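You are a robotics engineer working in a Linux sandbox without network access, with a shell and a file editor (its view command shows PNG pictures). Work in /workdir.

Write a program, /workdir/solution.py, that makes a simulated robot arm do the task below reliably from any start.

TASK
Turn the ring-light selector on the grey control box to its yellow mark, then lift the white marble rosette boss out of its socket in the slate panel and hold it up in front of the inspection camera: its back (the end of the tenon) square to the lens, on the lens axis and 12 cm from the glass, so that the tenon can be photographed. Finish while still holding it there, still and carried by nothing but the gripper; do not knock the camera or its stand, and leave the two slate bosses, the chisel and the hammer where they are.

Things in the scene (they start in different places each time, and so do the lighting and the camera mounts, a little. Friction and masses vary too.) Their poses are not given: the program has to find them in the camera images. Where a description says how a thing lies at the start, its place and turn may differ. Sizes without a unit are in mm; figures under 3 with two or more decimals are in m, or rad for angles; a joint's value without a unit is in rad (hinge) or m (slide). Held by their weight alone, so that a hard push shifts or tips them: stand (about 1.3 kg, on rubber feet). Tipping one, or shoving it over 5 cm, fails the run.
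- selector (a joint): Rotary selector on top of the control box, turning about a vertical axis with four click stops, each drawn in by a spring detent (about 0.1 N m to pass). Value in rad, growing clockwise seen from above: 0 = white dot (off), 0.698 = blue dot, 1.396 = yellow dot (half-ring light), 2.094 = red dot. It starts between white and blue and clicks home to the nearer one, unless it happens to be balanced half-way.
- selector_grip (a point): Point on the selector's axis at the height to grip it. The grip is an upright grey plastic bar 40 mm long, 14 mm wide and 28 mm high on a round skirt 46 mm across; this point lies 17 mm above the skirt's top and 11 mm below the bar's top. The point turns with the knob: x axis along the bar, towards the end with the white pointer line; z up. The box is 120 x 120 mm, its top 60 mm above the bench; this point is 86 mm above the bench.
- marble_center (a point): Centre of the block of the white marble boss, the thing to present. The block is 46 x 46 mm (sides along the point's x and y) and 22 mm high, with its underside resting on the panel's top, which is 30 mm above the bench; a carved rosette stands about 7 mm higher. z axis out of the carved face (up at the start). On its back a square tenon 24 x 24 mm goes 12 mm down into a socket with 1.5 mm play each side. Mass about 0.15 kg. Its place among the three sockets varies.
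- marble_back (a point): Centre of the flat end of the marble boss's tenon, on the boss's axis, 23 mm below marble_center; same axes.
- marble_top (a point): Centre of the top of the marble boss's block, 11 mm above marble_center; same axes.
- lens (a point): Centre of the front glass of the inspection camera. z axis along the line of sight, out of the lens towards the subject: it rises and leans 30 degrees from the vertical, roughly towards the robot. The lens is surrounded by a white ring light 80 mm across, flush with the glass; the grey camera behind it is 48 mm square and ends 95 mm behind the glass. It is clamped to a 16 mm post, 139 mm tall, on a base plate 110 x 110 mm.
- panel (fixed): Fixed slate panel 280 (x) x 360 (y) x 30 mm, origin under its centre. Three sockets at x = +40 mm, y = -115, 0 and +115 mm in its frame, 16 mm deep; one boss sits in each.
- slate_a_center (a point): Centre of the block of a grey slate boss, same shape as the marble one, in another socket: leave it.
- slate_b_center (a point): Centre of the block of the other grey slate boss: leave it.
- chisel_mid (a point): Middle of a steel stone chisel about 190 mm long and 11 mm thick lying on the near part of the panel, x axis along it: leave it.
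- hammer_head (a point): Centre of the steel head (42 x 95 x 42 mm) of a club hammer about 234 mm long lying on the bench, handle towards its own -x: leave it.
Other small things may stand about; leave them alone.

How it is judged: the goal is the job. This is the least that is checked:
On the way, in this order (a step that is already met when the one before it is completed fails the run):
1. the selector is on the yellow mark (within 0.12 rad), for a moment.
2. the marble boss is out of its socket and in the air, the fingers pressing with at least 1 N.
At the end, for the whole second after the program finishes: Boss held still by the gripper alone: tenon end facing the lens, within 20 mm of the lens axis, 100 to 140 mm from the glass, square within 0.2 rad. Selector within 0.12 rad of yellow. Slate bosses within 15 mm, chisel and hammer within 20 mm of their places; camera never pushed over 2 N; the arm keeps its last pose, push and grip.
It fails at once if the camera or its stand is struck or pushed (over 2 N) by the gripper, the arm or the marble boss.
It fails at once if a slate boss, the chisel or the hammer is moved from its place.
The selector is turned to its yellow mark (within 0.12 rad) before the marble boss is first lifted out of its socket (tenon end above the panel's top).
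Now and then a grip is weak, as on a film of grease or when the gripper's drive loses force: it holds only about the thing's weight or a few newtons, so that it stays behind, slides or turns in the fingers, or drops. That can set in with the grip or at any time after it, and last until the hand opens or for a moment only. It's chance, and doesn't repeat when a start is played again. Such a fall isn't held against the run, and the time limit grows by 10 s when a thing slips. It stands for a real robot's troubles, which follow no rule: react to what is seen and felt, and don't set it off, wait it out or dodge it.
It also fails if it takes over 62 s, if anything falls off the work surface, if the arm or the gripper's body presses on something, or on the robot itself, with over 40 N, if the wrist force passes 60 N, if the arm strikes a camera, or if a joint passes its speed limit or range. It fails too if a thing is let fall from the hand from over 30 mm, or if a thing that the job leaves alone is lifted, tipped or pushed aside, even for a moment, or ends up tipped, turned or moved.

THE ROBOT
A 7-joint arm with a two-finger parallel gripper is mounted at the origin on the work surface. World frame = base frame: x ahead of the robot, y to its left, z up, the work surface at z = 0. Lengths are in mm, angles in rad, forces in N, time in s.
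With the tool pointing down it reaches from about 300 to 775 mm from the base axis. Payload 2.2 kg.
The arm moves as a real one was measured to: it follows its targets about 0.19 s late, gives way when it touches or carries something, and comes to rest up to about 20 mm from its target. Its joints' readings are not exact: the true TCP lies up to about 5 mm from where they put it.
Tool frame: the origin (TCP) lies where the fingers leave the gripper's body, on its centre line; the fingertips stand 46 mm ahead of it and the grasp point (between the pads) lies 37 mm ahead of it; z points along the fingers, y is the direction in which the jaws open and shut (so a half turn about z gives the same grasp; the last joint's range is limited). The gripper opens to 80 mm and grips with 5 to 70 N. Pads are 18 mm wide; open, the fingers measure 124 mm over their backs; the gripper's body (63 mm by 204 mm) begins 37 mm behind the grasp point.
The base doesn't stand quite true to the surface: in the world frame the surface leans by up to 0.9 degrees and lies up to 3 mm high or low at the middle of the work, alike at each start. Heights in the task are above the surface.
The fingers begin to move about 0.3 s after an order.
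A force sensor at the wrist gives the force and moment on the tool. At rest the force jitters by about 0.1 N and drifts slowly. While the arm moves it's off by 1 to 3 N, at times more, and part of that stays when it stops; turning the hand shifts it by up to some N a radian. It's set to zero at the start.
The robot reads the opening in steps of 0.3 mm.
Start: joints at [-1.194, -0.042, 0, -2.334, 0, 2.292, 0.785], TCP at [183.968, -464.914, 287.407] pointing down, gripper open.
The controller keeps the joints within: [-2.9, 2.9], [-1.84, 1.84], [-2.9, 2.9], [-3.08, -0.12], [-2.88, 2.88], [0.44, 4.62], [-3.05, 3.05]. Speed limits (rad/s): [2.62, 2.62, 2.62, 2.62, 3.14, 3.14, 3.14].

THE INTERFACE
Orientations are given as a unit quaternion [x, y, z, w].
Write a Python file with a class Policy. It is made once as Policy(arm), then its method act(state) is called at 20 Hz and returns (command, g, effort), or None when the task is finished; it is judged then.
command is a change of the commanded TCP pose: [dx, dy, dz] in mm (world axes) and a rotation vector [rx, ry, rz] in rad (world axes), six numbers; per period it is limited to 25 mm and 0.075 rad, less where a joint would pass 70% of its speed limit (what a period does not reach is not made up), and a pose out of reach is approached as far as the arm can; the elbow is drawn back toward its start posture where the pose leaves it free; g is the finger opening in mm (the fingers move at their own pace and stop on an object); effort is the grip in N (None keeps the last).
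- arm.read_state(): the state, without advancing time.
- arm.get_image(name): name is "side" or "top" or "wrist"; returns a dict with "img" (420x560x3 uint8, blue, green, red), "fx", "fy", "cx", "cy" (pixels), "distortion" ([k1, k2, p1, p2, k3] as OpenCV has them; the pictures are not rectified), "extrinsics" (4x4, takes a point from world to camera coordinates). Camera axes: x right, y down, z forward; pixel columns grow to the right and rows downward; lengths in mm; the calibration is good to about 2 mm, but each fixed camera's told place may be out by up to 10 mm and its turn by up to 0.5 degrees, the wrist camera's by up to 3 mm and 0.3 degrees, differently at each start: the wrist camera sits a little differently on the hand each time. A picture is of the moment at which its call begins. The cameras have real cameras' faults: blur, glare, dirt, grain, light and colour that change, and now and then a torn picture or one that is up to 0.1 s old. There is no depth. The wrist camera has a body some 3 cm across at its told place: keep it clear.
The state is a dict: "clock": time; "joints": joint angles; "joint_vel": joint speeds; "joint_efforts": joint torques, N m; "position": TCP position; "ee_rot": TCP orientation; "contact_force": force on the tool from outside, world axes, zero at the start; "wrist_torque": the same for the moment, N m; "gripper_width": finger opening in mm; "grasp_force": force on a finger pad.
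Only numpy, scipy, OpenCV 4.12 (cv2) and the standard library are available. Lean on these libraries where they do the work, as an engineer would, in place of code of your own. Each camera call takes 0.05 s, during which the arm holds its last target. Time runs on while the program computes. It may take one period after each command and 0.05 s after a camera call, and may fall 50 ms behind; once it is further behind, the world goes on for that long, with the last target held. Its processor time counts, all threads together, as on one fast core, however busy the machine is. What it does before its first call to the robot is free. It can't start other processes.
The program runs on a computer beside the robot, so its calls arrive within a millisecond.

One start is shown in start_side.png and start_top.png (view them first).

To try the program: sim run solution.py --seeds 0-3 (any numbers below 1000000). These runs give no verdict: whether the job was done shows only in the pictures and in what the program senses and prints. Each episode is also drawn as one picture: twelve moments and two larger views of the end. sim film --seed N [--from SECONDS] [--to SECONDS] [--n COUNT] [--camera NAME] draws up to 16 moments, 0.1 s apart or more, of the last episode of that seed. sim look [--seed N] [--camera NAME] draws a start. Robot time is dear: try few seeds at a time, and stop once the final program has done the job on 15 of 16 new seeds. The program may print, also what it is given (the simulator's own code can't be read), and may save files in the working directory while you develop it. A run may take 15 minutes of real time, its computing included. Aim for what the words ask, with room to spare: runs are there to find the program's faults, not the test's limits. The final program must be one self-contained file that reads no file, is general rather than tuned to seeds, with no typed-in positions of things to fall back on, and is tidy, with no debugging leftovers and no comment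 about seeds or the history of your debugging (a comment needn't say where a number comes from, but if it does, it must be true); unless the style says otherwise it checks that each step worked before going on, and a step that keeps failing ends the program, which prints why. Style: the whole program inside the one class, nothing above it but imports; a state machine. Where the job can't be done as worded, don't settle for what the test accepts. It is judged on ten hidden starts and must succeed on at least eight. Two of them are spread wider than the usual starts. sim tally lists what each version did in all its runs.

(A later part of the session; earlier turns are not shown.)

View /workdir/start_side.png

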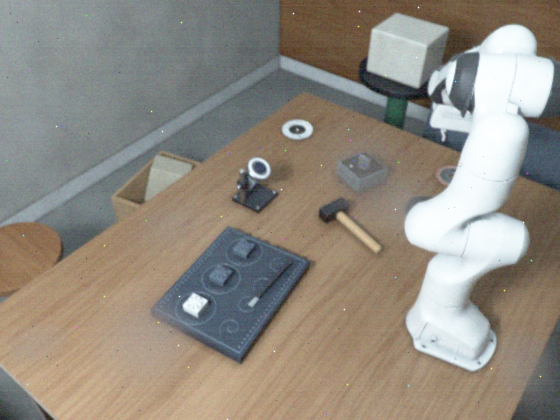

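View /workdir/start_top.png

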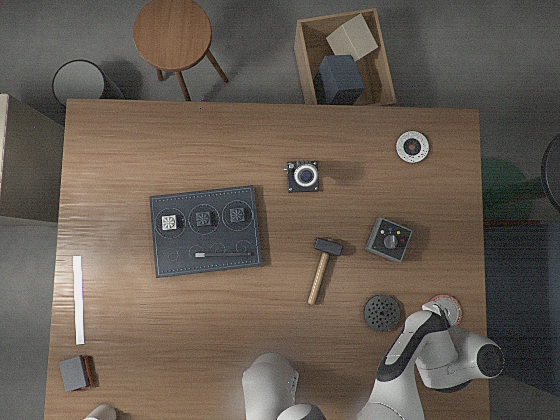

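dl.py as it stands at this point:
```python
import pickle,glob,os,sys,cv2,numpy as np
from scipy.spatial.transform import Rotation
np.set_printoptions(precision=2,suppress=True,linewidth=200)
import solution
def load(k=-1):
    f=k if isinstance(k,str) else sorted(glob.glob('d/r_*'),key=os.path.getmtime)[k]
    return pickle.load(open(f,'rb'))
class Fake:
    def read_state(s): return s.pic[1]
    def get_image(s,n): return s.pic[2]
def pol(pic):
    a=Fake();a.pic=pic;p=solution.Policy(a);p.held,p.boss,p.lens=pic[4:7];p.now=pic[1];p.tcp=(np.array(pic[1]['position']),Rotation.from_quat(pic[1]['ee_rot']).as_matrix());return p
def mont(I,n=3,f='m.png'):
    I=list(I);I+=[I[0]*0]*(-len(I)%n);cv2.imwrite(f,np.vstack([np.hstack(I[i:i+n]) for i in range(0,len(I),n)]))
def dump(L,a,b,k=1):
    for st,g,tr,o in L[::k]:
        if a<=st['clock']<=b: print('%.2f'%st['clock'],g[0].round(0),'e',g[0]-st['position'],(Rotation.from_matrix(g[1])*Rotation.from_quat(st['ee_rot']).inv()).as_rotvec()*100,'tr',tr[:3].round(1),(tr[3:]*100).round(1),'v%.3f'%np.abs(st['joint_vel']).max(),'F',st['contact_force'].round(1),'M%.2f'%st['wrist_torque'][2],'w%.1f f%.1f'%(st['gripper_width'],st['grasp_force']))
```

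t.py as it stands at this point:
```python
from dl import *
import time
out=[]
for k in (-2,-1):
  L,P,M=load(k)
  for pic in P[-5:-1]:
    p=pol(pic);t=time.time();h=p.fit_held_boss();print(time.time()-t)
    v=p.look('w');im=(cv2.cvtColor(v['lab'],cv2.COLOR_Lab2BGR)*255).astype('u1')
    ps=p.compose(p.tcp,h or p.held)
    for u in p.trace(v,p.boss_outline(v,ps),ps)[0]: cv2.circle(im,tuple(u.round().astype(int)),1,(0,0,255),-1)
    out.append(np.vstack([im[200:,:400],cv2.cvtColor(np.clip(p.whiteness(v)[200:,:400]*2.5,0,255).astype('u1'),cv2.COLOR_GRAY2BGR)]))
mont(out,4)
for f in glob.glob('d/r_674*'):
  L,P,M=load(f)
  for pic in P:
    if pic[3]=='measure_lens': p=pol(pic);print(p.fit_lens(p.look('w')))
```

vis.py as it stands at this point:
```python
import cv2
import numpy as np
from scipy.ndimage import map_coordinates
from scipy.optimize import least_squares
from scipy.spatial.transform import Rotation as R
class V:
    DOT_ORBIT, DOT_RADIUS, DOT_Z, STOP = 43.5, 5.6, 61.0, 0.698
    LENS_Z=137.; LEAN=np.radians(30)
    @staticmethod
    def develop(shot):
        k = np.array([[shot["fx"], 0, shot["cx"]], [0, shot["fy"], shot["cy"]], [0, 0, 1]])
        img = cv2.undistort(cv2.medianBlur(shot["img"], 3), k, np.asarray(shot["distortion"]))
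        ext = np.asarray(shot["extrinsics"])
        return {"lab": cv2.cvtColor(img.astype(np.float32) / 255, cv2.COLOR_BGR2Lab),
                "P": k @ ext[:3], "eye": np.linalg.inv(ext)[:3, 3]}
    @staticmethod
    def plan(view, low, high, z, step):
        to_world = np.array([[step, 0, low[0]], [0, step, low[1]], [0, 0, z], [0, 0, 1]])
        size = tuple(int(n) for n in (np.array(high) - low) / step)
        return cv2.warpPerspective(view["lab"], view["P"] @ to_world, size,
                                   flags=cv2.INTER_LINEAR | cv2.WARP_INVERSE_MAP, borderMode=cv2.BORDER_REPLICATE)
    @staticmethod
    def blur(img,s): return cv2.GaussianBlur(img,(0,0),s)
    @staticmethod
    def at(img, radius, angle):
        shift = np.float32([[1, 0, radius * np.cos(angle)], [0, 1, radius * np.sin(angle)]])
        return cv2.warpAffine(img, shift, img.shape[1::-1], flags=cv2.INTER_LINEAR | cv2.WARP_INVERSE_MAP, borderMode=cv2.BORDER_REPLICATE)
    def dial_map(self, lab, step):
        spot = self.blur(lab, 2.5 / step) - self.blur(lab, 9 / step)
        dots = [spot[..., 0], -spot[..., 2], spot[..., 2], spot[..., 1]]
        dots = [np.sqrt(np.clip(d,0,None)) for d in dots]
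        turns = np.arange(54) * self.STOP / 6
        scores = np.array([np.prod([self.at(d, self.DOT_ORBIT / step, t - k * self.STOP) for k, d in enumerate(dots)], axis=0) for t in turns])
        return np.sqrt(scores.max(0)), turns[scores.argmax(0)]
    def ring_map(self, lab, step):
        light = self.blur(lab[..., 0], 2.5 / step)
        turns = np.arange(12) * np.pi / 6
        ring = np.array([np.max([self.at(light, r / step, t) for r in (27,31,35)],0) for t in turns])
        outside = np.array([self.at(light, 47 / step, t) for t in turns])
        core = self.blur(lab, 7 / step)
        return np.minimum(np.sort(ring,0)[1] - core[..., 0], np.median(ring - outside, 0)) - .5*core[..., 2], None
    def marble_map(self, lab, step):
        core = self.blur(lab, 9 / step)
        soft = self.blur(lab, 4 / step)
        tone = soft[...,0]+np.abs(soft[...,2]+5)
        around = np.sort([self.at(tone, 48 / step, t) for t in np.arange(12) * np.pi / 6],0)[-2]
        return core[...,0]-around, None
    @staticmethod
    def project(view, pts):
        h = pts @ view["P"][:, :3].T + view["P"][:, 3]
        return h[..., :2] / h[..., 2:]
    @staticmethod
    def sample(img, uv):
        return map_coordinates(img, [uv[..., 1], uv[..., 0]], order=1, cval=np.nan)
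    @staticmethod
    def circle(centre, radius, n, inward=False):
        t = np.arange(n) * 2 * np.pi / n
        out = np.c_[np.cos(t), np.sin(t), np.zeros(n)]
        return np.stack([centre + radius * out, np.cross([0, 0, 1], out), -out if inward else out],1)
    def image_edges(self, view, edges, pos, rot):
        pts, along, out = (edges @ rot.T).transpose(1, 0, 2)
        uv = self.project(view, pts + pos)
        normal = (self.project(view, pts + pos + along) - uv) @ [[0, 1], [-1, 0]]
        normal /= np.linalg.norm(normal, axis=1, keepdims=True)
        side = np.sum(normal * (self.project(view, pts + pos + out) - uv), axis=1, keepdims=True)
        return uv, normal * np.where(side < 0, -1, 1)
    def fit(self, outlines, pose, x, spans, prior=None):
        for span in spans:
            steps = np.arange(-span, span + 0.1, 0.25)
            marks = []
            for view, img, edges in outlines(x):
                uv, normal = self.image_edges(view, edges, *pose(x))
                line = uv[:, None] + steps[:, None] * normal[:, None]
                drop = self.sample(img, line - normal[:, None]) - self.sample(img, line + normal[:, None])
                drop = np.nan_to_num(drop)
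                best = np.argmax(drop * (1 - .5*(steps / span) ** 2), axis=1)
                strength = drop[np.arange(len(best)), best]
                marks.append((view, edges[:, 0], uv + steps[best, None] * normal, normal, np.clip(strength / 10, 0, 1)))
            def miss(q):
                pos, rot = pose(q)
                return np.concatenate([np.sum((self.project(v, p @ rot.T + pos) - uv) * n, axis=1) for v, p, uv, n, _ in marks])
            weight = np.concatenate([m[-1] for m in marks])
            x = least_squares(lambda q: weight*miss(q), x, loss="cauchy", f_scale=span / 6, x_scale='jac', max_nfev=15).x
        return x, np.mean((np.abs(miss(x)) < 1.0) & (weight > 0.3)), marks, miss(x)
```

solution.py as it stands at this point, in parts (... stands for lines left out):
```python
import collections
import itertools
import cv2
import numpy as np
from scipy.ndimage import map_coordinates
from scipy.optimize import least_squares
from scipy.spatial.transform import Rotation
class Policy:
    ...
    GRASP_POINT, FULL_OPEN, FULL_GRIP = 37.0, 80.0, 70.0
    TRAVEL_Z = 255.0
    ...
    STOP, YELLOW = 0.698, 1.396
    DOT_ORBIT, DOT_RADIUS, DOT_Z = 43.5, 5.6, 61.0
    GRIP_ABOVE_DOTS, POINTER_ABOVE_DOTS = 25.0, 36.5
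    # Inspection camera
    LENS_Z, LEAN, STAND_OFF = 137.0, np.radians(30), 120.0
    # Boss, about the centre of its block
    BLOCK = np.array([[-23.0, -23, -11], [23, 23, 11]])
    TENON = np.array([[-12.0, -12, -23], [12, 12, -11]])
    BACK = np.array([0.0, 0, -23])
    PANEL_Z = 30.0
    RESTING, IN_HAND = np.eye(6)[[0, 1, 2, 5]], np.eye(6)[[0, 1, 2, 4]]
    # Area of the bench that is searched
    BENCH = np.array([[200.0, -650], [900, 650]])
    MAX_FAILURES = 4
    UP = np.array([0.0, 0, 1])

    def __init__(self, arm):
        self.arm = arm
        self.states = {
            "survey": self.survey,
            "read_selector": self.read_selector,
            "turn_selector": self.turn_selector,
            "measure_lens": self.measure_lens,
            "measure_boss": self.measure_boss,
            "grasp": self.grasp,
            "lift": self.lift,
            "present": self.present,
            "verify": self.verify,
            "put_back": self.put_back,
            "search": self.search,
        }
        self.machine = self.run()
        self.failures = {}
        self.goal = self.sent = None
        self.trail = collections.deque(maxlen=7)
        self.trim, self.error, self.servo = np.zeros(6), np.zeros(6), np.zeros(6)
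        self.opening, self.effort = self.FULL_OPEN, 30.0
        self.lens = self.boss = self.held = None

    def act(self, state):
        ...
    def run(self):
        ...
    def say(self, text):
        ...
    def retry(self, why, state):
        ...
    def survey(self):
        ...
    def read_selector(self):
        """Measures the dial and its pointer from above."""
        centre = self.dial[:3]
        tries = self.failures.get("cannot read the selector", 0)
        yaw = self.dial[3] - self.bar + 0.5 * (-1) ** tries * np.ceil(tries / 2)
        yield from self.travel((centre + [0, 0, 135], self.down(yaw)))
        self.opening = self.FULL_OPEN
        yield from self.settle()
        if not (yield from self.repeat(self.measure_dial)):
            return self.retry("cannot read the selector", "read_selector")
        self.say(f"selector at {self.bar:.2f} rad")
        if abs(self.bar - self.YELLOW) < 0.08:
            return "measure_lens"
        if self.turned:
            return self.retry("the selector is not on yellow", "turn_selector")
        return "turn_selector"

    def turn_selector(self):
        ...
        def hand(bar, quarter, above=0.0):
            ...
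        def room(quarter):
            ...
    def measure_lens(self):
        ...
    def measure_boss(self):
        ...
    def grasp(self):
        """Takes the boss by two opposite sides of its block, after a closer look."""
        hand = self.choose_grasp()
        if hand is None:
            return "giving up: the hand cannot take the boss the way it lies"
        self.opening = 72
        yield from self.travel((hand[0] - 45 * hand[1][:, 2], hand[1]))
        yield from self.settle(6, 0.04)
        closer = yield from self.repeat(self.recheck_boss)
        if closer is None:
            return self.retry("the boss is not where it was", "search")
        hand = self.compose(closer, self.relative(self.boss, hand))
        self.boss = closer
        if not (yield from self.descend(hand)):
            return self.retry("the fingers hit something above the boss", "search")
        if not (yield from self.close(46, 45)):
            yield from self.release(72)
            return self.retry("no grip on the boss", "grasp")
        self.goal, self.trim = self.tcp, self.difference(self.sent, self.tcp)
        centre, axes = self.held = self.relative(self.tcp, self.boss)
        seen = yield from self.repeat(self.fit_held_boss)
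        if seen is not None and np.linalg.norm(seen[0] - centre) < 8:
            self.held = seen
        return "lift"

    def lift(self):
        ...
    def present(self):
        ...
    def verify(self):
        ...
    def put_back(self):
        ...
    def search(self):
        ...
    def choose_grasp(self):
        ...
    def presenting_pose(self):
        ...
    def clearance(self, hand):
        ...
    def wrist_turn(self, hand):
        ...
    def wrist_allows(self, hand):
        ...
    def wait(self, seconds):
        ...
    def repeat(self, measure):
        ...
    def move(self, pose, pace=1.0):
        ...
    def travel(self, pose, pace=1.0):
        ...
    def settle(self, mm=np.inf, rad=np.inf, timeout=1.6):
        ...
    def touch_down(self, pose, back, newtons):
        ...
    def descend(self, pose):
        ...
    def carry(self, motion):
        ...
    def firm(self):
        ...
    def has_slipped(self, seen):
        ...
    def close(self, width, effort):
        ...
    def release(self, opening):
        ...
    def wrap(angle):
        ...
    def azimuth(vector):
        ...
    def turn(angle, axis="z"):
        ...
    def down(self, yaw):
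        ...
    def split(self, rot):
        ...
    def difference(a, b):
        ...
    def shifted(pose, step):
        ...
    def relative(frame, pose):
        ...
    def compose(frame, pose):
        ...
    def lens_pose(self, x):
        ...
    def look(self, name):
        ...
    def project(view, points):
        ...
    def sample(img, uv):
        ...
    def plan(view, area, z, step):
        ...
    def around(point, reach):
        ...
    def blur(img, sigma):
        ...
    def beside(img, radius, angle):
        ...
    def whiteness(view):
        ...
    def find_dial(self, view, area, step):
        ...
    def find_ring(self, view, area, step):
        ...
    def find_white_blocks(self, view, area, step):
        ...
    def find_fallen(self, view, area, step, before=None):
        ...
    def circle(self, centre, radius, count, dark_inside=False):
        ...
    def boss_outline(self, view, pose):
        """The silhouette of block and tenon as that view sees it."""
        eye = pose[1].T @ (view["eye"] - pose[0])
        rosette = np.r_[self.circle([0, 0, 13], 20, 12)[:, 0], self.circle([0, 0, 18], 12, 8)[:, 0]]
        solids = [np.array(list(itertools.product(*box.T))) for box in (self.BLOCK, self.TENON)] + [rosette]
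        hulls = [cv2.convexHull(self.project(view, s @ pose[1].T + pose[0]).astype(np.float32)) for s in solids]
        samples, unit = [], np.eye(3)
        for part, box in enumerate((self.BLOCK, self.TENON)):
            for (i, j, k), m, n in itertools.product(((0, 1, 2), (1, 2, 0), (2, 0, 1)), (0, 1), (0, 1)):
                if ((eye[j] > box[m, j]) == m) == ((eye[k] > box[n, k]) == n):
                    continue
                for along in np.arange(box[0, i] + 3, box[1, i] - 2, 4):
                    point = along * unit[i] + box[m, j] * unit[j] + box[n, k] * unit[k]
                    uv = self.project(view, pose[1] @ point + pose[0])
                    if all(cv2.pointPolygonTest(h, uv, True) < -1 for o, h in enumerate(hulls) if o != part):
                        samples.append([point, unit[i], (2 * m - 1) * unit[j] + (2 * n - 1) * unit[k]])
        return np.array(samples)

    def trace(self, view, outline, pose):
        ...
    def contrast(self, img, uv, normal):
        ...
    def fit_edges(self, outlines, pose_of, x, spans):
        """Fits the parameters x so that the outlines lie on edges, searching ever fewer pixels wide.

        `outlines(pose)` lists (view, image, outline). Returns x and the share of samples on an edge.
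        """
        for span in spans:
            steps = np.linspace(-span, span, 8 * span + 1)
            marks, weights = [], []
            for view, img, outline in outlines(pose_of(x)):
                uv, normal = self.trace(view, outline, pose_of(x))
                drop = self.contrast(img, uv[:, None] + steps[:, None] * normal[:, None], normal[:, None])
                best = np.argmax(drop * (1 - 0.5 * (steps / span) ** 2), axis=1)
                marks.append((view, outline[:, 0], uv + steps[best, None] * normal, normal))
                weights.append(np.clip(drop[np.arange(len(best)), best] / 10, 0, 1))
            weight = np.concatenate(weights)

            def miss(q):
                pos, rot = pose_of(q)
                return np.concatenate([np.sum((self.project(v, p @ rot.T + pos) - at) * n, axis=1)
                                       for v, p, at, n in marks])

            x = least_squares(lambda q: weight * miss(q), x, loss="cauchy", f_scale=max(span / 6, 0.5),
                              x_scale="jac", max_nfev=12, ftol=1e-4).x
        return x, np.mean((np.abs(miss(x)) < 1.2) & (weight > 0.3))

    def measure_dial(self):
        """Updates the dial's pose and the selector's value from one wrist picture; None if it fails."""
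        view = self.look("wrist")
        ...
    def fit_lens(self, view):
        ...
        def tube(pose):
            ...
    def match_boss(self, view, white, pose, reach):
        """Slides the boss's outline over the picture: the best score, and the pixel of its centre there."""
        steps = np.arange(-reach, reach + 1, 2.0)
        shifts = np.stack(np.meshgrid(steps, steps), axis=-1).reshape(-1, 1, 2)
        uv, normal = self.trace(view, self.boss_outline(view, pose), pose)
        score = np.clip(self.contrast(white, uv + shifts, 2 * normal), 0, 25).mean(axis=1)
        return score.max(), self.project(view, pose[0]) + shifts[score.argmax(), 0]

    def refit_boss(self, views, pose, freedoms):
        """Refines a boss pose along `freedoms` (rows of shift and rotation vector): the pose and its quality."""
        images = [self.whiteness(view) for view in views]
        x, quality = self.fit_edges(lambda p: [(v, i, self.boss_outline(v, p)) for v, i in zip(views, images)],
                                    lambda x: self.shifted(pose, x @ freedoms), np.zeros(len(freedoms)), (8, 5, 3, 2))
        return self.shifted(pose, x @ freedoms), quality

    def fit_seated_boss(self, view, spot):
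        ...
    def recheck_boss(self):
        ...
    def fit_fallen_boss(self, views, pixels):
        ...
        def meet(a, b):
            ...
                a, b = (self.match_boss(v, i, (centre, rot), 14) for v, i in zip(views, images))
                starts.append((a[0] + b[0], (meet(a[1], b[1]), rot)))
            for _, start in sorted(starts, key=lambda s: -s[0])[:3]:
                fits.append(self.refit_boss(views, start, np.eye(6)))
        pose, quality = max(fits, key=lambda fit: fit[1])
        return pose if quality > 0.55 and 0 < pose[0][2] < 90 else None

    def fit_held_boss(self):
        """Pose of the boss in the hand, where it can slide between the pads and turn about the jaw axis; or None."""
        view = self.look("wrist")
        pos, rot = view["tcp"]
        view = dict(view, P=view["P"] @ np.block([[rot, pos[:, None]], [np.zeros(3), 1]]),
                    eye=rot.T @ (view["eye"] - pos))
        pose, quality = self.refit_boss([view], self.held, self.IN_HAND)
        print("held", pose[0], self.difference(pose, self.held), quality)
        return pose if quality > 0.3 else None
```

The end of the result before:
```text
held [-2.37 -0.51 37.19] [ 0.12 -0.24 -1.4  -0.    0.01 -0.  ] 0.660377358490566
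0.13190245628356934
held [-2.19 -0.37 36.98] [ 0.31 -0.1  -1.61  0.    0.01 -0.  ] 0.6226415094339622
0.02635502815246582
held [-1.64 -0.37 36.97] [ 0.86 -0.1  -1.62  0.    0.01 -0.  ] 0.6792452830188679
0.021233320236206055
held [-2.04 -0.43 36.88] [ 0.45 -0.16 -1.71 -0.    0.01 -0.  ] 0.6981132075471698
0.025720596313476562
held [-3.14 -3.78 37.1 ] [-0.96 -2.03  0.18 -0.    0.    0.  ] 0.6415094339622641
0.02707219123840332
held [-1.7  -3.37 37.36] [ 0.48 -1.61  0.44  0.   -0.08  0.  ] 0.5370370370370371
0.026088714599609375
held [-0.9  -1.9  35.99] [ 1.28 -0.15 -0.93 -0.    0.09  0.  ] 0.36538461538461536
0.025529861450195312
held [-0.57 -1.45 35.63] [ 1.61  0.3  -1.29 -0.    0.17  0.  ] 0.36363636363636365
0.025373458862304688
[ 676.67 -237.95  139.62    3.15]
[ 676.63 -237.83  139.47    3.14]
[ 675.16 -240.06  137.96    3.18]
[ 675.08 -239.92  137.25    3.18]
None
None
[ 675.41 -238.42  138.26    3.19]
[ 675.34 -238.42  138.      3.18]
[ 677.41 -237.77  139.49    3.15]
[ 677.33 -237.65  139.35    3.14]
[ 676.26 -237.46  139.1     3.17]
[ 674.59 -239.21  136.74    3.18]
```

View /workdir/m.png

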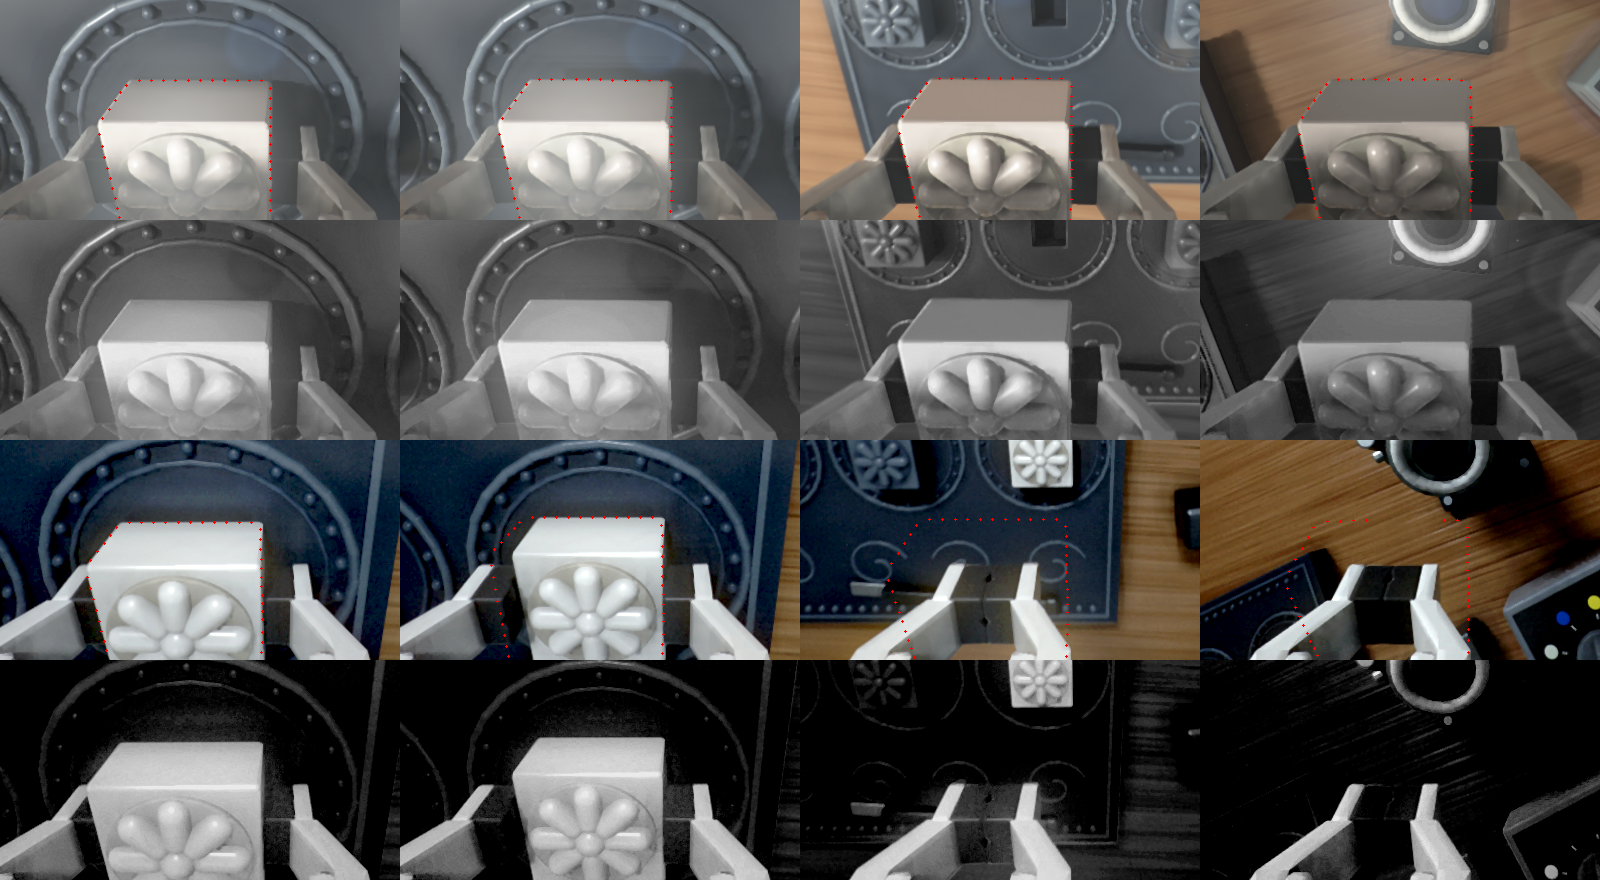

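```bash
cd /workdir; python3 - <<'E'
s=open('solution.py').read()
def between(a,b,new):
    global s
    i=s.index(a);j=s.index(b,i) if b else len(s);s=s[:i]+new+s[j:]
between('    def fit_held_boss',None,'''    def fit_held_boss(self, freedoms=BETWEEN_PADS):
        """Pose of the boss in the hand, searched for widely if it is not where it last was; or None."""
        view = self.look("wrist")
        pos, rot = view["tcp"]
        view = dict(view, P=view["P"] @ np.block([[rot, pos[:, None]], [np.zeros(3), 1]]),
                    eye=rot.T @ (view["eye"] - pos))
        fits = [self.refit_boss([view], self.held, freedoms)]
        if fits[0][1] < 0.85:
            white = self.whiteness(view)
            slides = np.array([[[x, 0, z]] for x in range(-16, 17, 2) for z in range(-4, 23, 2)])
            starts = []
            for pitch in np.arange(-0.7, 0.75, 0.1):
                pose = self.held[0], self.turn(pitch, "y") @ self.held[1]
                outline = self.boss_outline(view, pose)
                uv = self.project(view, outline[:, 0] @ pose[1].T + pose[0] + slides)
                score = np.clip(self.contrast(white, uv, 3 * self.trace(view, outline, pose)[1]), 0, 25).mean(axis=1)
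                starts.append((score.max(), (pose[0] + slides[score.argmax(), 0], pose[1])))
            for _, start in sorted(starts, key=lambda s: -s[0])[:3]:
                pose, quality = self.refit_boss([view], start, freedoms)
                fits.append((pose, quality - 0.08))
        pose, quality = max(fits, key=lambda fit: fit[1])
        return pose if quality > 0.6 else None
''')
s=s.replace('''    RESTING, IN_HAND = np.eye(6)[[0, 1, 2, 5]], np.eye(6)[[0, 1, 2, 4]]
''','''    # Ways in which a fit may move the boss, as rows of [shift, rotation vector]
    RESTING, BETWEEN_PADS = np.eye(6)[[0, 1, 2, 5]], np.eye(6)[[0, 2, 4]]
''')
s=s.replace('''        centre, axes = self.held = self.relative(self.tcp, self.boss)
        seen = yield from self.repeat(self.fit_held_boss)
        if seen is not None and np.linalg.norm(seen[0] - centre) < 8:
''','''        self.held = self.relative(self.tcp, self.boss)
        seen = yield from self.repeat(lambda: self.fit_held_boss(np.eye(6)[:5]))
        if seen is not None and np.linalg.norm(seen[0] - self.held[0]) < 8:
''').replace("np.eye(6)[:5]","np.eye(6)[[0, 1, 2, 4]]")
s=s.replace('''                    if all(cv2.pointPolygonTest(h, uv, True) < -1 for o, h in enumerate(hulls) if o != part):
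''','''                    in_picture = np.all((uv > 3) & (uv < np.array(view["lab"].shape[1::-1]) - 4))
                    if in_picture and all(cv2.pointPolygonTest(h, uv, True) < -1
                                          for other, h in enumerate(hulls) if other != part):
''').replace("box[1, i] - 2, 4)","box[1, i] - 2, 3.3)")
s=s.replace("        return np.array(samples)\n","        return np.reshape(samples, (-1, 3, 3))\n")
s=s.replace('''            weight = np.concatenate(weights)
''','''            weight = np.concatenate(weights)
            if len(weight) < 12:
                return x, 0.0
''')
s=s.replace("0, 25).mean(axis=1)\n        return score.max()","0, 25).sum(axis=1) / max(len(uv), 1)\n        return score.max()")
open('solution.py','w').write(s)
s=open('t.py').read()
s=s.replace("h=p.fit_held_boss();print(time.time()-t)","""fe=p.fit_edges
    def f2(*a): r=fe(*a);print('   ',r);return r
    p.fit_edges=f2
    if pic is P[-5]: H=p.fit_held_boss(np.eye(6)[[0,1,2,4]])
    p.held=H;h=p.fit_held_boss();print(h and p.difference(h,H),time.time()-t)""").split("for f in glob")[0]
open('t.py','w').write(s)
E
python3 t.py
```

```text
    (array([ 0.26, -0.14, -1.68,  0.01]), np.float64(0.8478260869565217))
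    (array([ 0.17, -0.2 ,  0.42,  0.01]), np.float64(0.8478260869565217))
    (array([ 0.21, -0.2 ,  0.4 ,  0.11]), np.float64(0.8695652173913043))
    (array([ 0.28, -0.1 , -1.74, -0.19]), np.float64(0.8695652173913043))
    (array([ 0.01, -0.03, -0.  ]), np.float64(0.8913043478260869))
[ 0.01  0.   -0.03  0.   -0.   -0.  ] 0.2620580196380615
    (array([ 0.09,  0.07, -0.  ]), np.float64(0.8478260869565217))
    (array([ 0.09,  0.07, -0.  ]), np.float64(0.8478260869565217))
    (array([0.11, 0.06, 0.1 ]), np.float64(0.8695652173913043))
    (array([ 0.09,  0.06, -0.1 ]), np.float64(0.8695652173913043))
[ 0.09  0.    0.07 -0.   -0.    0.  ] 0.12932395935058594
    (array([0.54, 0.13, 0.  ]), np.float64(0.9130434782608695))
[ 0.54  0.    0.13 -0.    0.   -0.  ] 0.021986007690429688
    (array([ 0.21, -0.03,  0.  ]), np.float64(0.8913043478260869))
[ 0.21  0.   -0.03 -0.    0.   -0.  ] 0.022556543350219727
    (array([-0.87, -1.37,  0.82,  0.09]), np.float64(0.8695652173913043))
    (array([ 0.63, -1.64, -0.09]), np.float64(0.9318181818181818))
[ 0.63  0.   -1.64  0.   -0.09 -0.  ] 0.052960872650146484
    (array([ 3.24, -2.23,  0.01]), np.float64(0.7608695652173914))
    (array([ 0.3 ,  0.93, -0.01]), np.float64(0.76))
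    (array([ 0.09, -1.47,  0.04]), np.float64(0.6229508196721312))
    (array([0.3 , 0.92, 0.09]), np.float64(0.76))
[ 3.24  0.   -2.23 -0.    0.01  0.  ] 0.1294550895690918
    (array([-0.73, -0.09,  0.06]), np.float64(0.43478260869565216))
    (array([-3.2 ,  3.07,  0.05]), np.float64(0.46511627906976744))
    (array([-0.25, -1.18,  0.03]), np.float64(0.5))
    (array([-1.49,  4.69,  0.19]), np.float64(0.39473684210526316))
None 0.12980079650878906
    (array([-0.51,  0.95,  0.08]), np.float64(0.40425531914893614))
    (array([-1.41,  2.31,  0.03]), np.float64(0.41304347826086957))
    (array([-0.15,  0.34,  0.12]), np.float64(0.5476190476190477))
    (array([-2.18,  1.69, -0.08]), np.float64(0.5142857142857142))
None 0.1348860263824463
```

```bash
cd /workdir; cat > t.py <<'E'
from dl import *
out=[]
L,P,M=load(-1)
for pic in P[-5:-3]:
    p=pol(pic);rb=p.refit_boss
    def f2(views,pose,fr):
        r=rb(views,pose,fr);v=views[0];print(pose[0],p.difference(r[0],p.held),r[1])
        im=cv2.resize((cv2.cvtColor(v['lab'],cv2.COLOR_Lab2BGR)*255).astype('u1')[240:,60:320],None,fx=2,fy=2)
        for u in p.trace(v,p.boss_outline(v,r[0]),r[0])[0]: cv2.circle(im,tuple(((u-[60,240])*2+.5).round().astype(int)),1,(0,0,255),-1)
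        out.append(im);return r
    p.refit_boss=f2
    if pic is P[-5]: H=p.fit_held_boss(np.eye(6)[[0,1,2,4]])
    p.held=H;h=p.fit_held_boss()
mont(out,3)
E
python3 t.py
```

View /workdir/m.png

```text
[-2.18 -1.76 36.92] [-0.87 -1.37  0.82 -0.    0.09 -0.  ] 0.8695652173913043
[-3.05 -3.13 37.74] [ 0.63  0.   -1.64  0.   -0.09 -0.  ] 0.9318181818181818
[-3.05 -3.13 37.74] [ 3.24  0.   -2.23 -0.    0.01  0.  ] 0.7608695652173914
[-9.05 -3.13 47.74] [-5.7   0.   10.93  0.   -0.11  0.  ] 0.76
[-9.05 -3.13 51.74] [-5.91  0.   12.53 -0.    0.04 -0.  ] 0.6229508196721312
[-9.05 -3.13 47.74] [-5.7   0.   10.92  0.   -0.11  0.  ] 0.76
```

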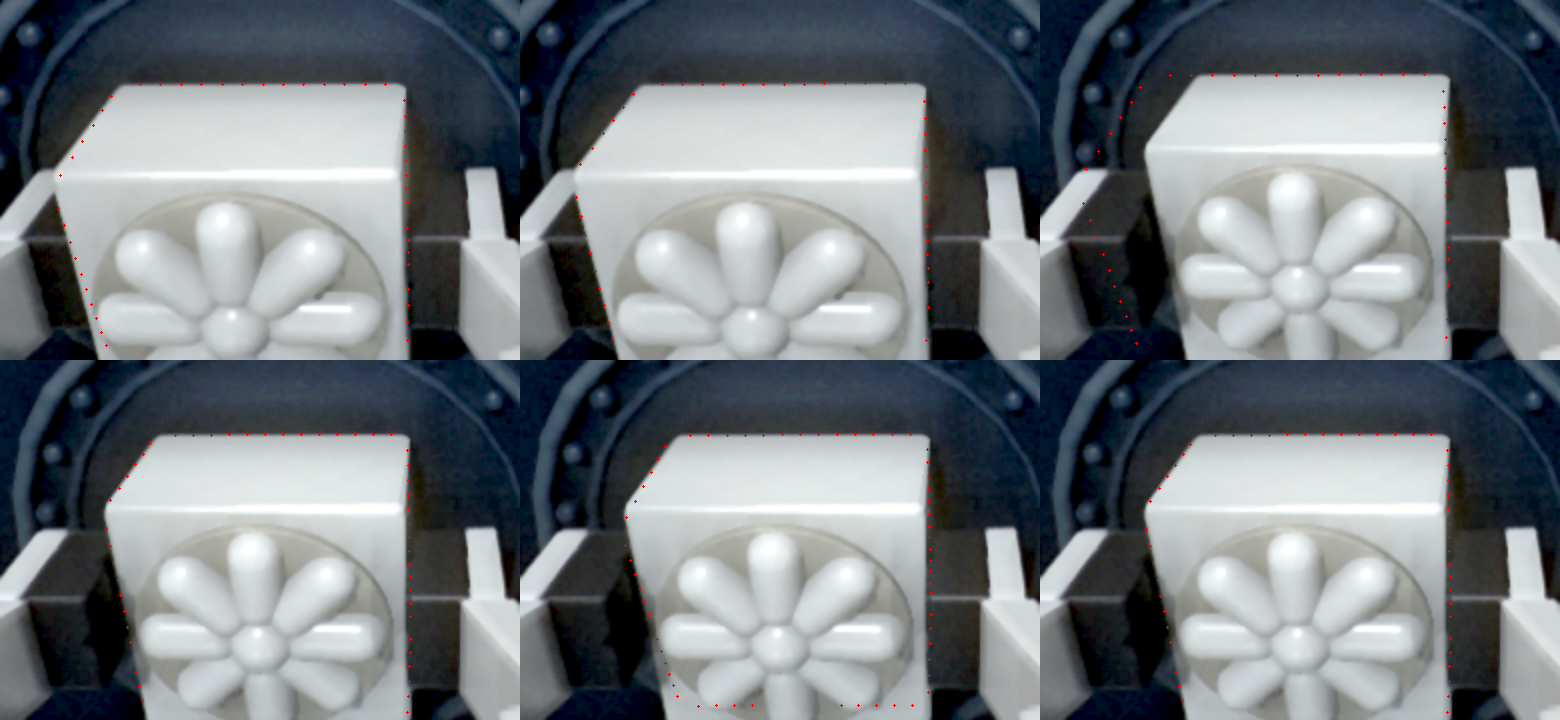

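```bash
cd /workdir; python3 - <<'E'
s=open('solution.py').read()
s=s.replace('''                weights.append(np.clip(drop[np.arange(len(best)), best] / 10, 0, 1))
            weight = np.concatenate(weights)
            if len(weight) < 12:
                return x, 0.0
''','''                strength = drop[np.arange(len(best)), best]
                weights.append(np.clip(strength / max(10, 0.6 * np.percentile(strength, 75)), 0, 1))
            weight = np.concatenate(weights)
''')
s=s.replace('''                uv, normal = self.trace(view, outline, pose_of(x))
''','''                if len(outline) < 12:
                    return x, 0.0
                uv, normal = self.trace(view, outline, pose_of(x))
''')
s=s.replace('''loss="cauchy", f_scale=max(span / 6, 0.5),
                              x_scale="jac", max_nfev=12, ftol=1e-4).x''','''loss="soft_l1" if span > 3 else "cauchy",
                              f_scale=max(span / 4, 0.6), x_scale="jac", max_nfev=25, ftol=1e-4).x''')
s=s.replace("(np.abs(miss(x)) < 1.2)","(np.abs(miss(x)) < 1.5)")
s=s.replace("(8, 5, 3, 2))\n        return self.shifted","(8, 6, 4, 3, 2))\n        return self.shifted")
open('solution.py','w').write(s)
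E
python3 t.py; cat > reg.py <<'E'
from dl import *
import time
for f in sys.argv[1:] or sorted(glob.glob('d/r_*'),key=os.path.getmtime):
  L,P,M=load(f);print(f)
  for pic in P:
    p=pol(pic);fe=p.fit_edges;Q=[]
    def f2(*a): r=fe(*a);Q.append(round(float(r[1]),2));return r
    p.fit_edges=f2
    if pic[3]=='measure_lens': print('  lens',p.fit_lens(p.look('w')),Q)
    elif pic[4] is not None: h=p.fit_held_boss();print('  held',pic[3],h and p.difference(h,p.held),Q)
    elif pic[3]=='grasp': h=p.recheck_boss();print('  re',h and p.difference(h,p.boss),Q)
E
python3 reg.py
```

```text
[-2.18 -1.76 36.92] [-0.81 -1.92 -0.    0.    0.    0.  ] 1.0
[-2.99 -3.67 36.92] [-0.01  0.    0.01 -0.    0.    0.  ] 1.0
[-2.99 -3.67 36.92] [ 2.72  0.    0.46 -0.    0.19  0.  ] 0.6585365853658537
[-8.99 -3.67 50.92] [-6.41  0.   12.75  0.   -0.02  0.  ] 0.9607843137254902
[-8.99 -3.67 48.92] [-6.4   0.   12.76  0.   -0.02  0.  ] 0.9607843137254902
[-8.99 -3.67 50.92] [-6.41  0.   12.75  0.   -0.02 -0.  ] 0.9607843137254902
d/r_674_-215_21847.pkl
  lens [ 676.66 -238.06  139.68    3.16] [0.46, 0.96]
  lens [ 676.6  -237.91  139.68    3.15] [0.6, 1.0]
  lens [ 675.16 -240.18  137.83    3.18] [0.31, 0.62, 0.26, 0.62, 0.3, 0.94]
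  lens [ 675.72 -239.66  139.61    3.21] [0.37, 0.66, 0.36, 0.51, 0.32, 0.94]
  lens None [0.06, 0.07, 0.06, 0.14, 0.04, 0.14]
  lens None [0.06, 0.1, 0.1, 0.06, 0.04, 0.15]
  lens [ 675.46 -238.35  138.55    3.18] [0.4, 0.97]
  lens [ 675.44 -238.21  138.31    3.18] [0.42, 0.96]
  lens [ 677.43 -237.67  139.28    3.15] [0.67, 0.99]
  lens [ 677.38 -237.66  139.35    3.14] [0.57, 0.97]
d/r_692_-221_22058.pkl
  lens [ 679.87 -223.62  138.17    2.65] [0.96]
  lens [ 678.8  -223.84  138.79    2.64] [0.96]
  re [-1.69  1.78 -0.91  0.    0.    0.  ] [1.0]
  held grasp [ 0.49  0.   -1.97  0.    0.   -0.  ] [0.91]
  held lift [ 0.51  0.   -1.87 -0.    0.   -0.  ] [0.91]
  held lift [ 0.98  0.   -1.82 -0.    0.01 -0.  ] [0.91]
  held present [ 0.59  0.   -1.98  0.    0.01  0.  ] [0.93]
  held present [ 0.6   0.   -2.01  0.    0.01 -0.  ] [0.91]
d/r_674_-215_22063.pkl
  lens [ 676.22 -237.5   139.22    3.17] [0.48, 1.0]
  lens [ 674.67 -239.19  137.08    3.18] [0.35, 0.99]
  re [-0.94  0.83  0.4   0.    0.    0.  ] [1.0]
  held grasp [ 1.07  0.   -2.87  0.   -0.01  0.  ] [0.73, 0.73, 0.73, 0.73]
  held lift [-5.05  0.    9.4   0.   -0.02  0.  ] [0.51, 0.73, 0.73, 0.73]
  held lift None [0.44, 0.4, 0.61, 0.53]
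  held present None [0.46, 0.57, 0.51, 0.65]
  held present None [0.41, 0.5, 0.43, 0.5]
```

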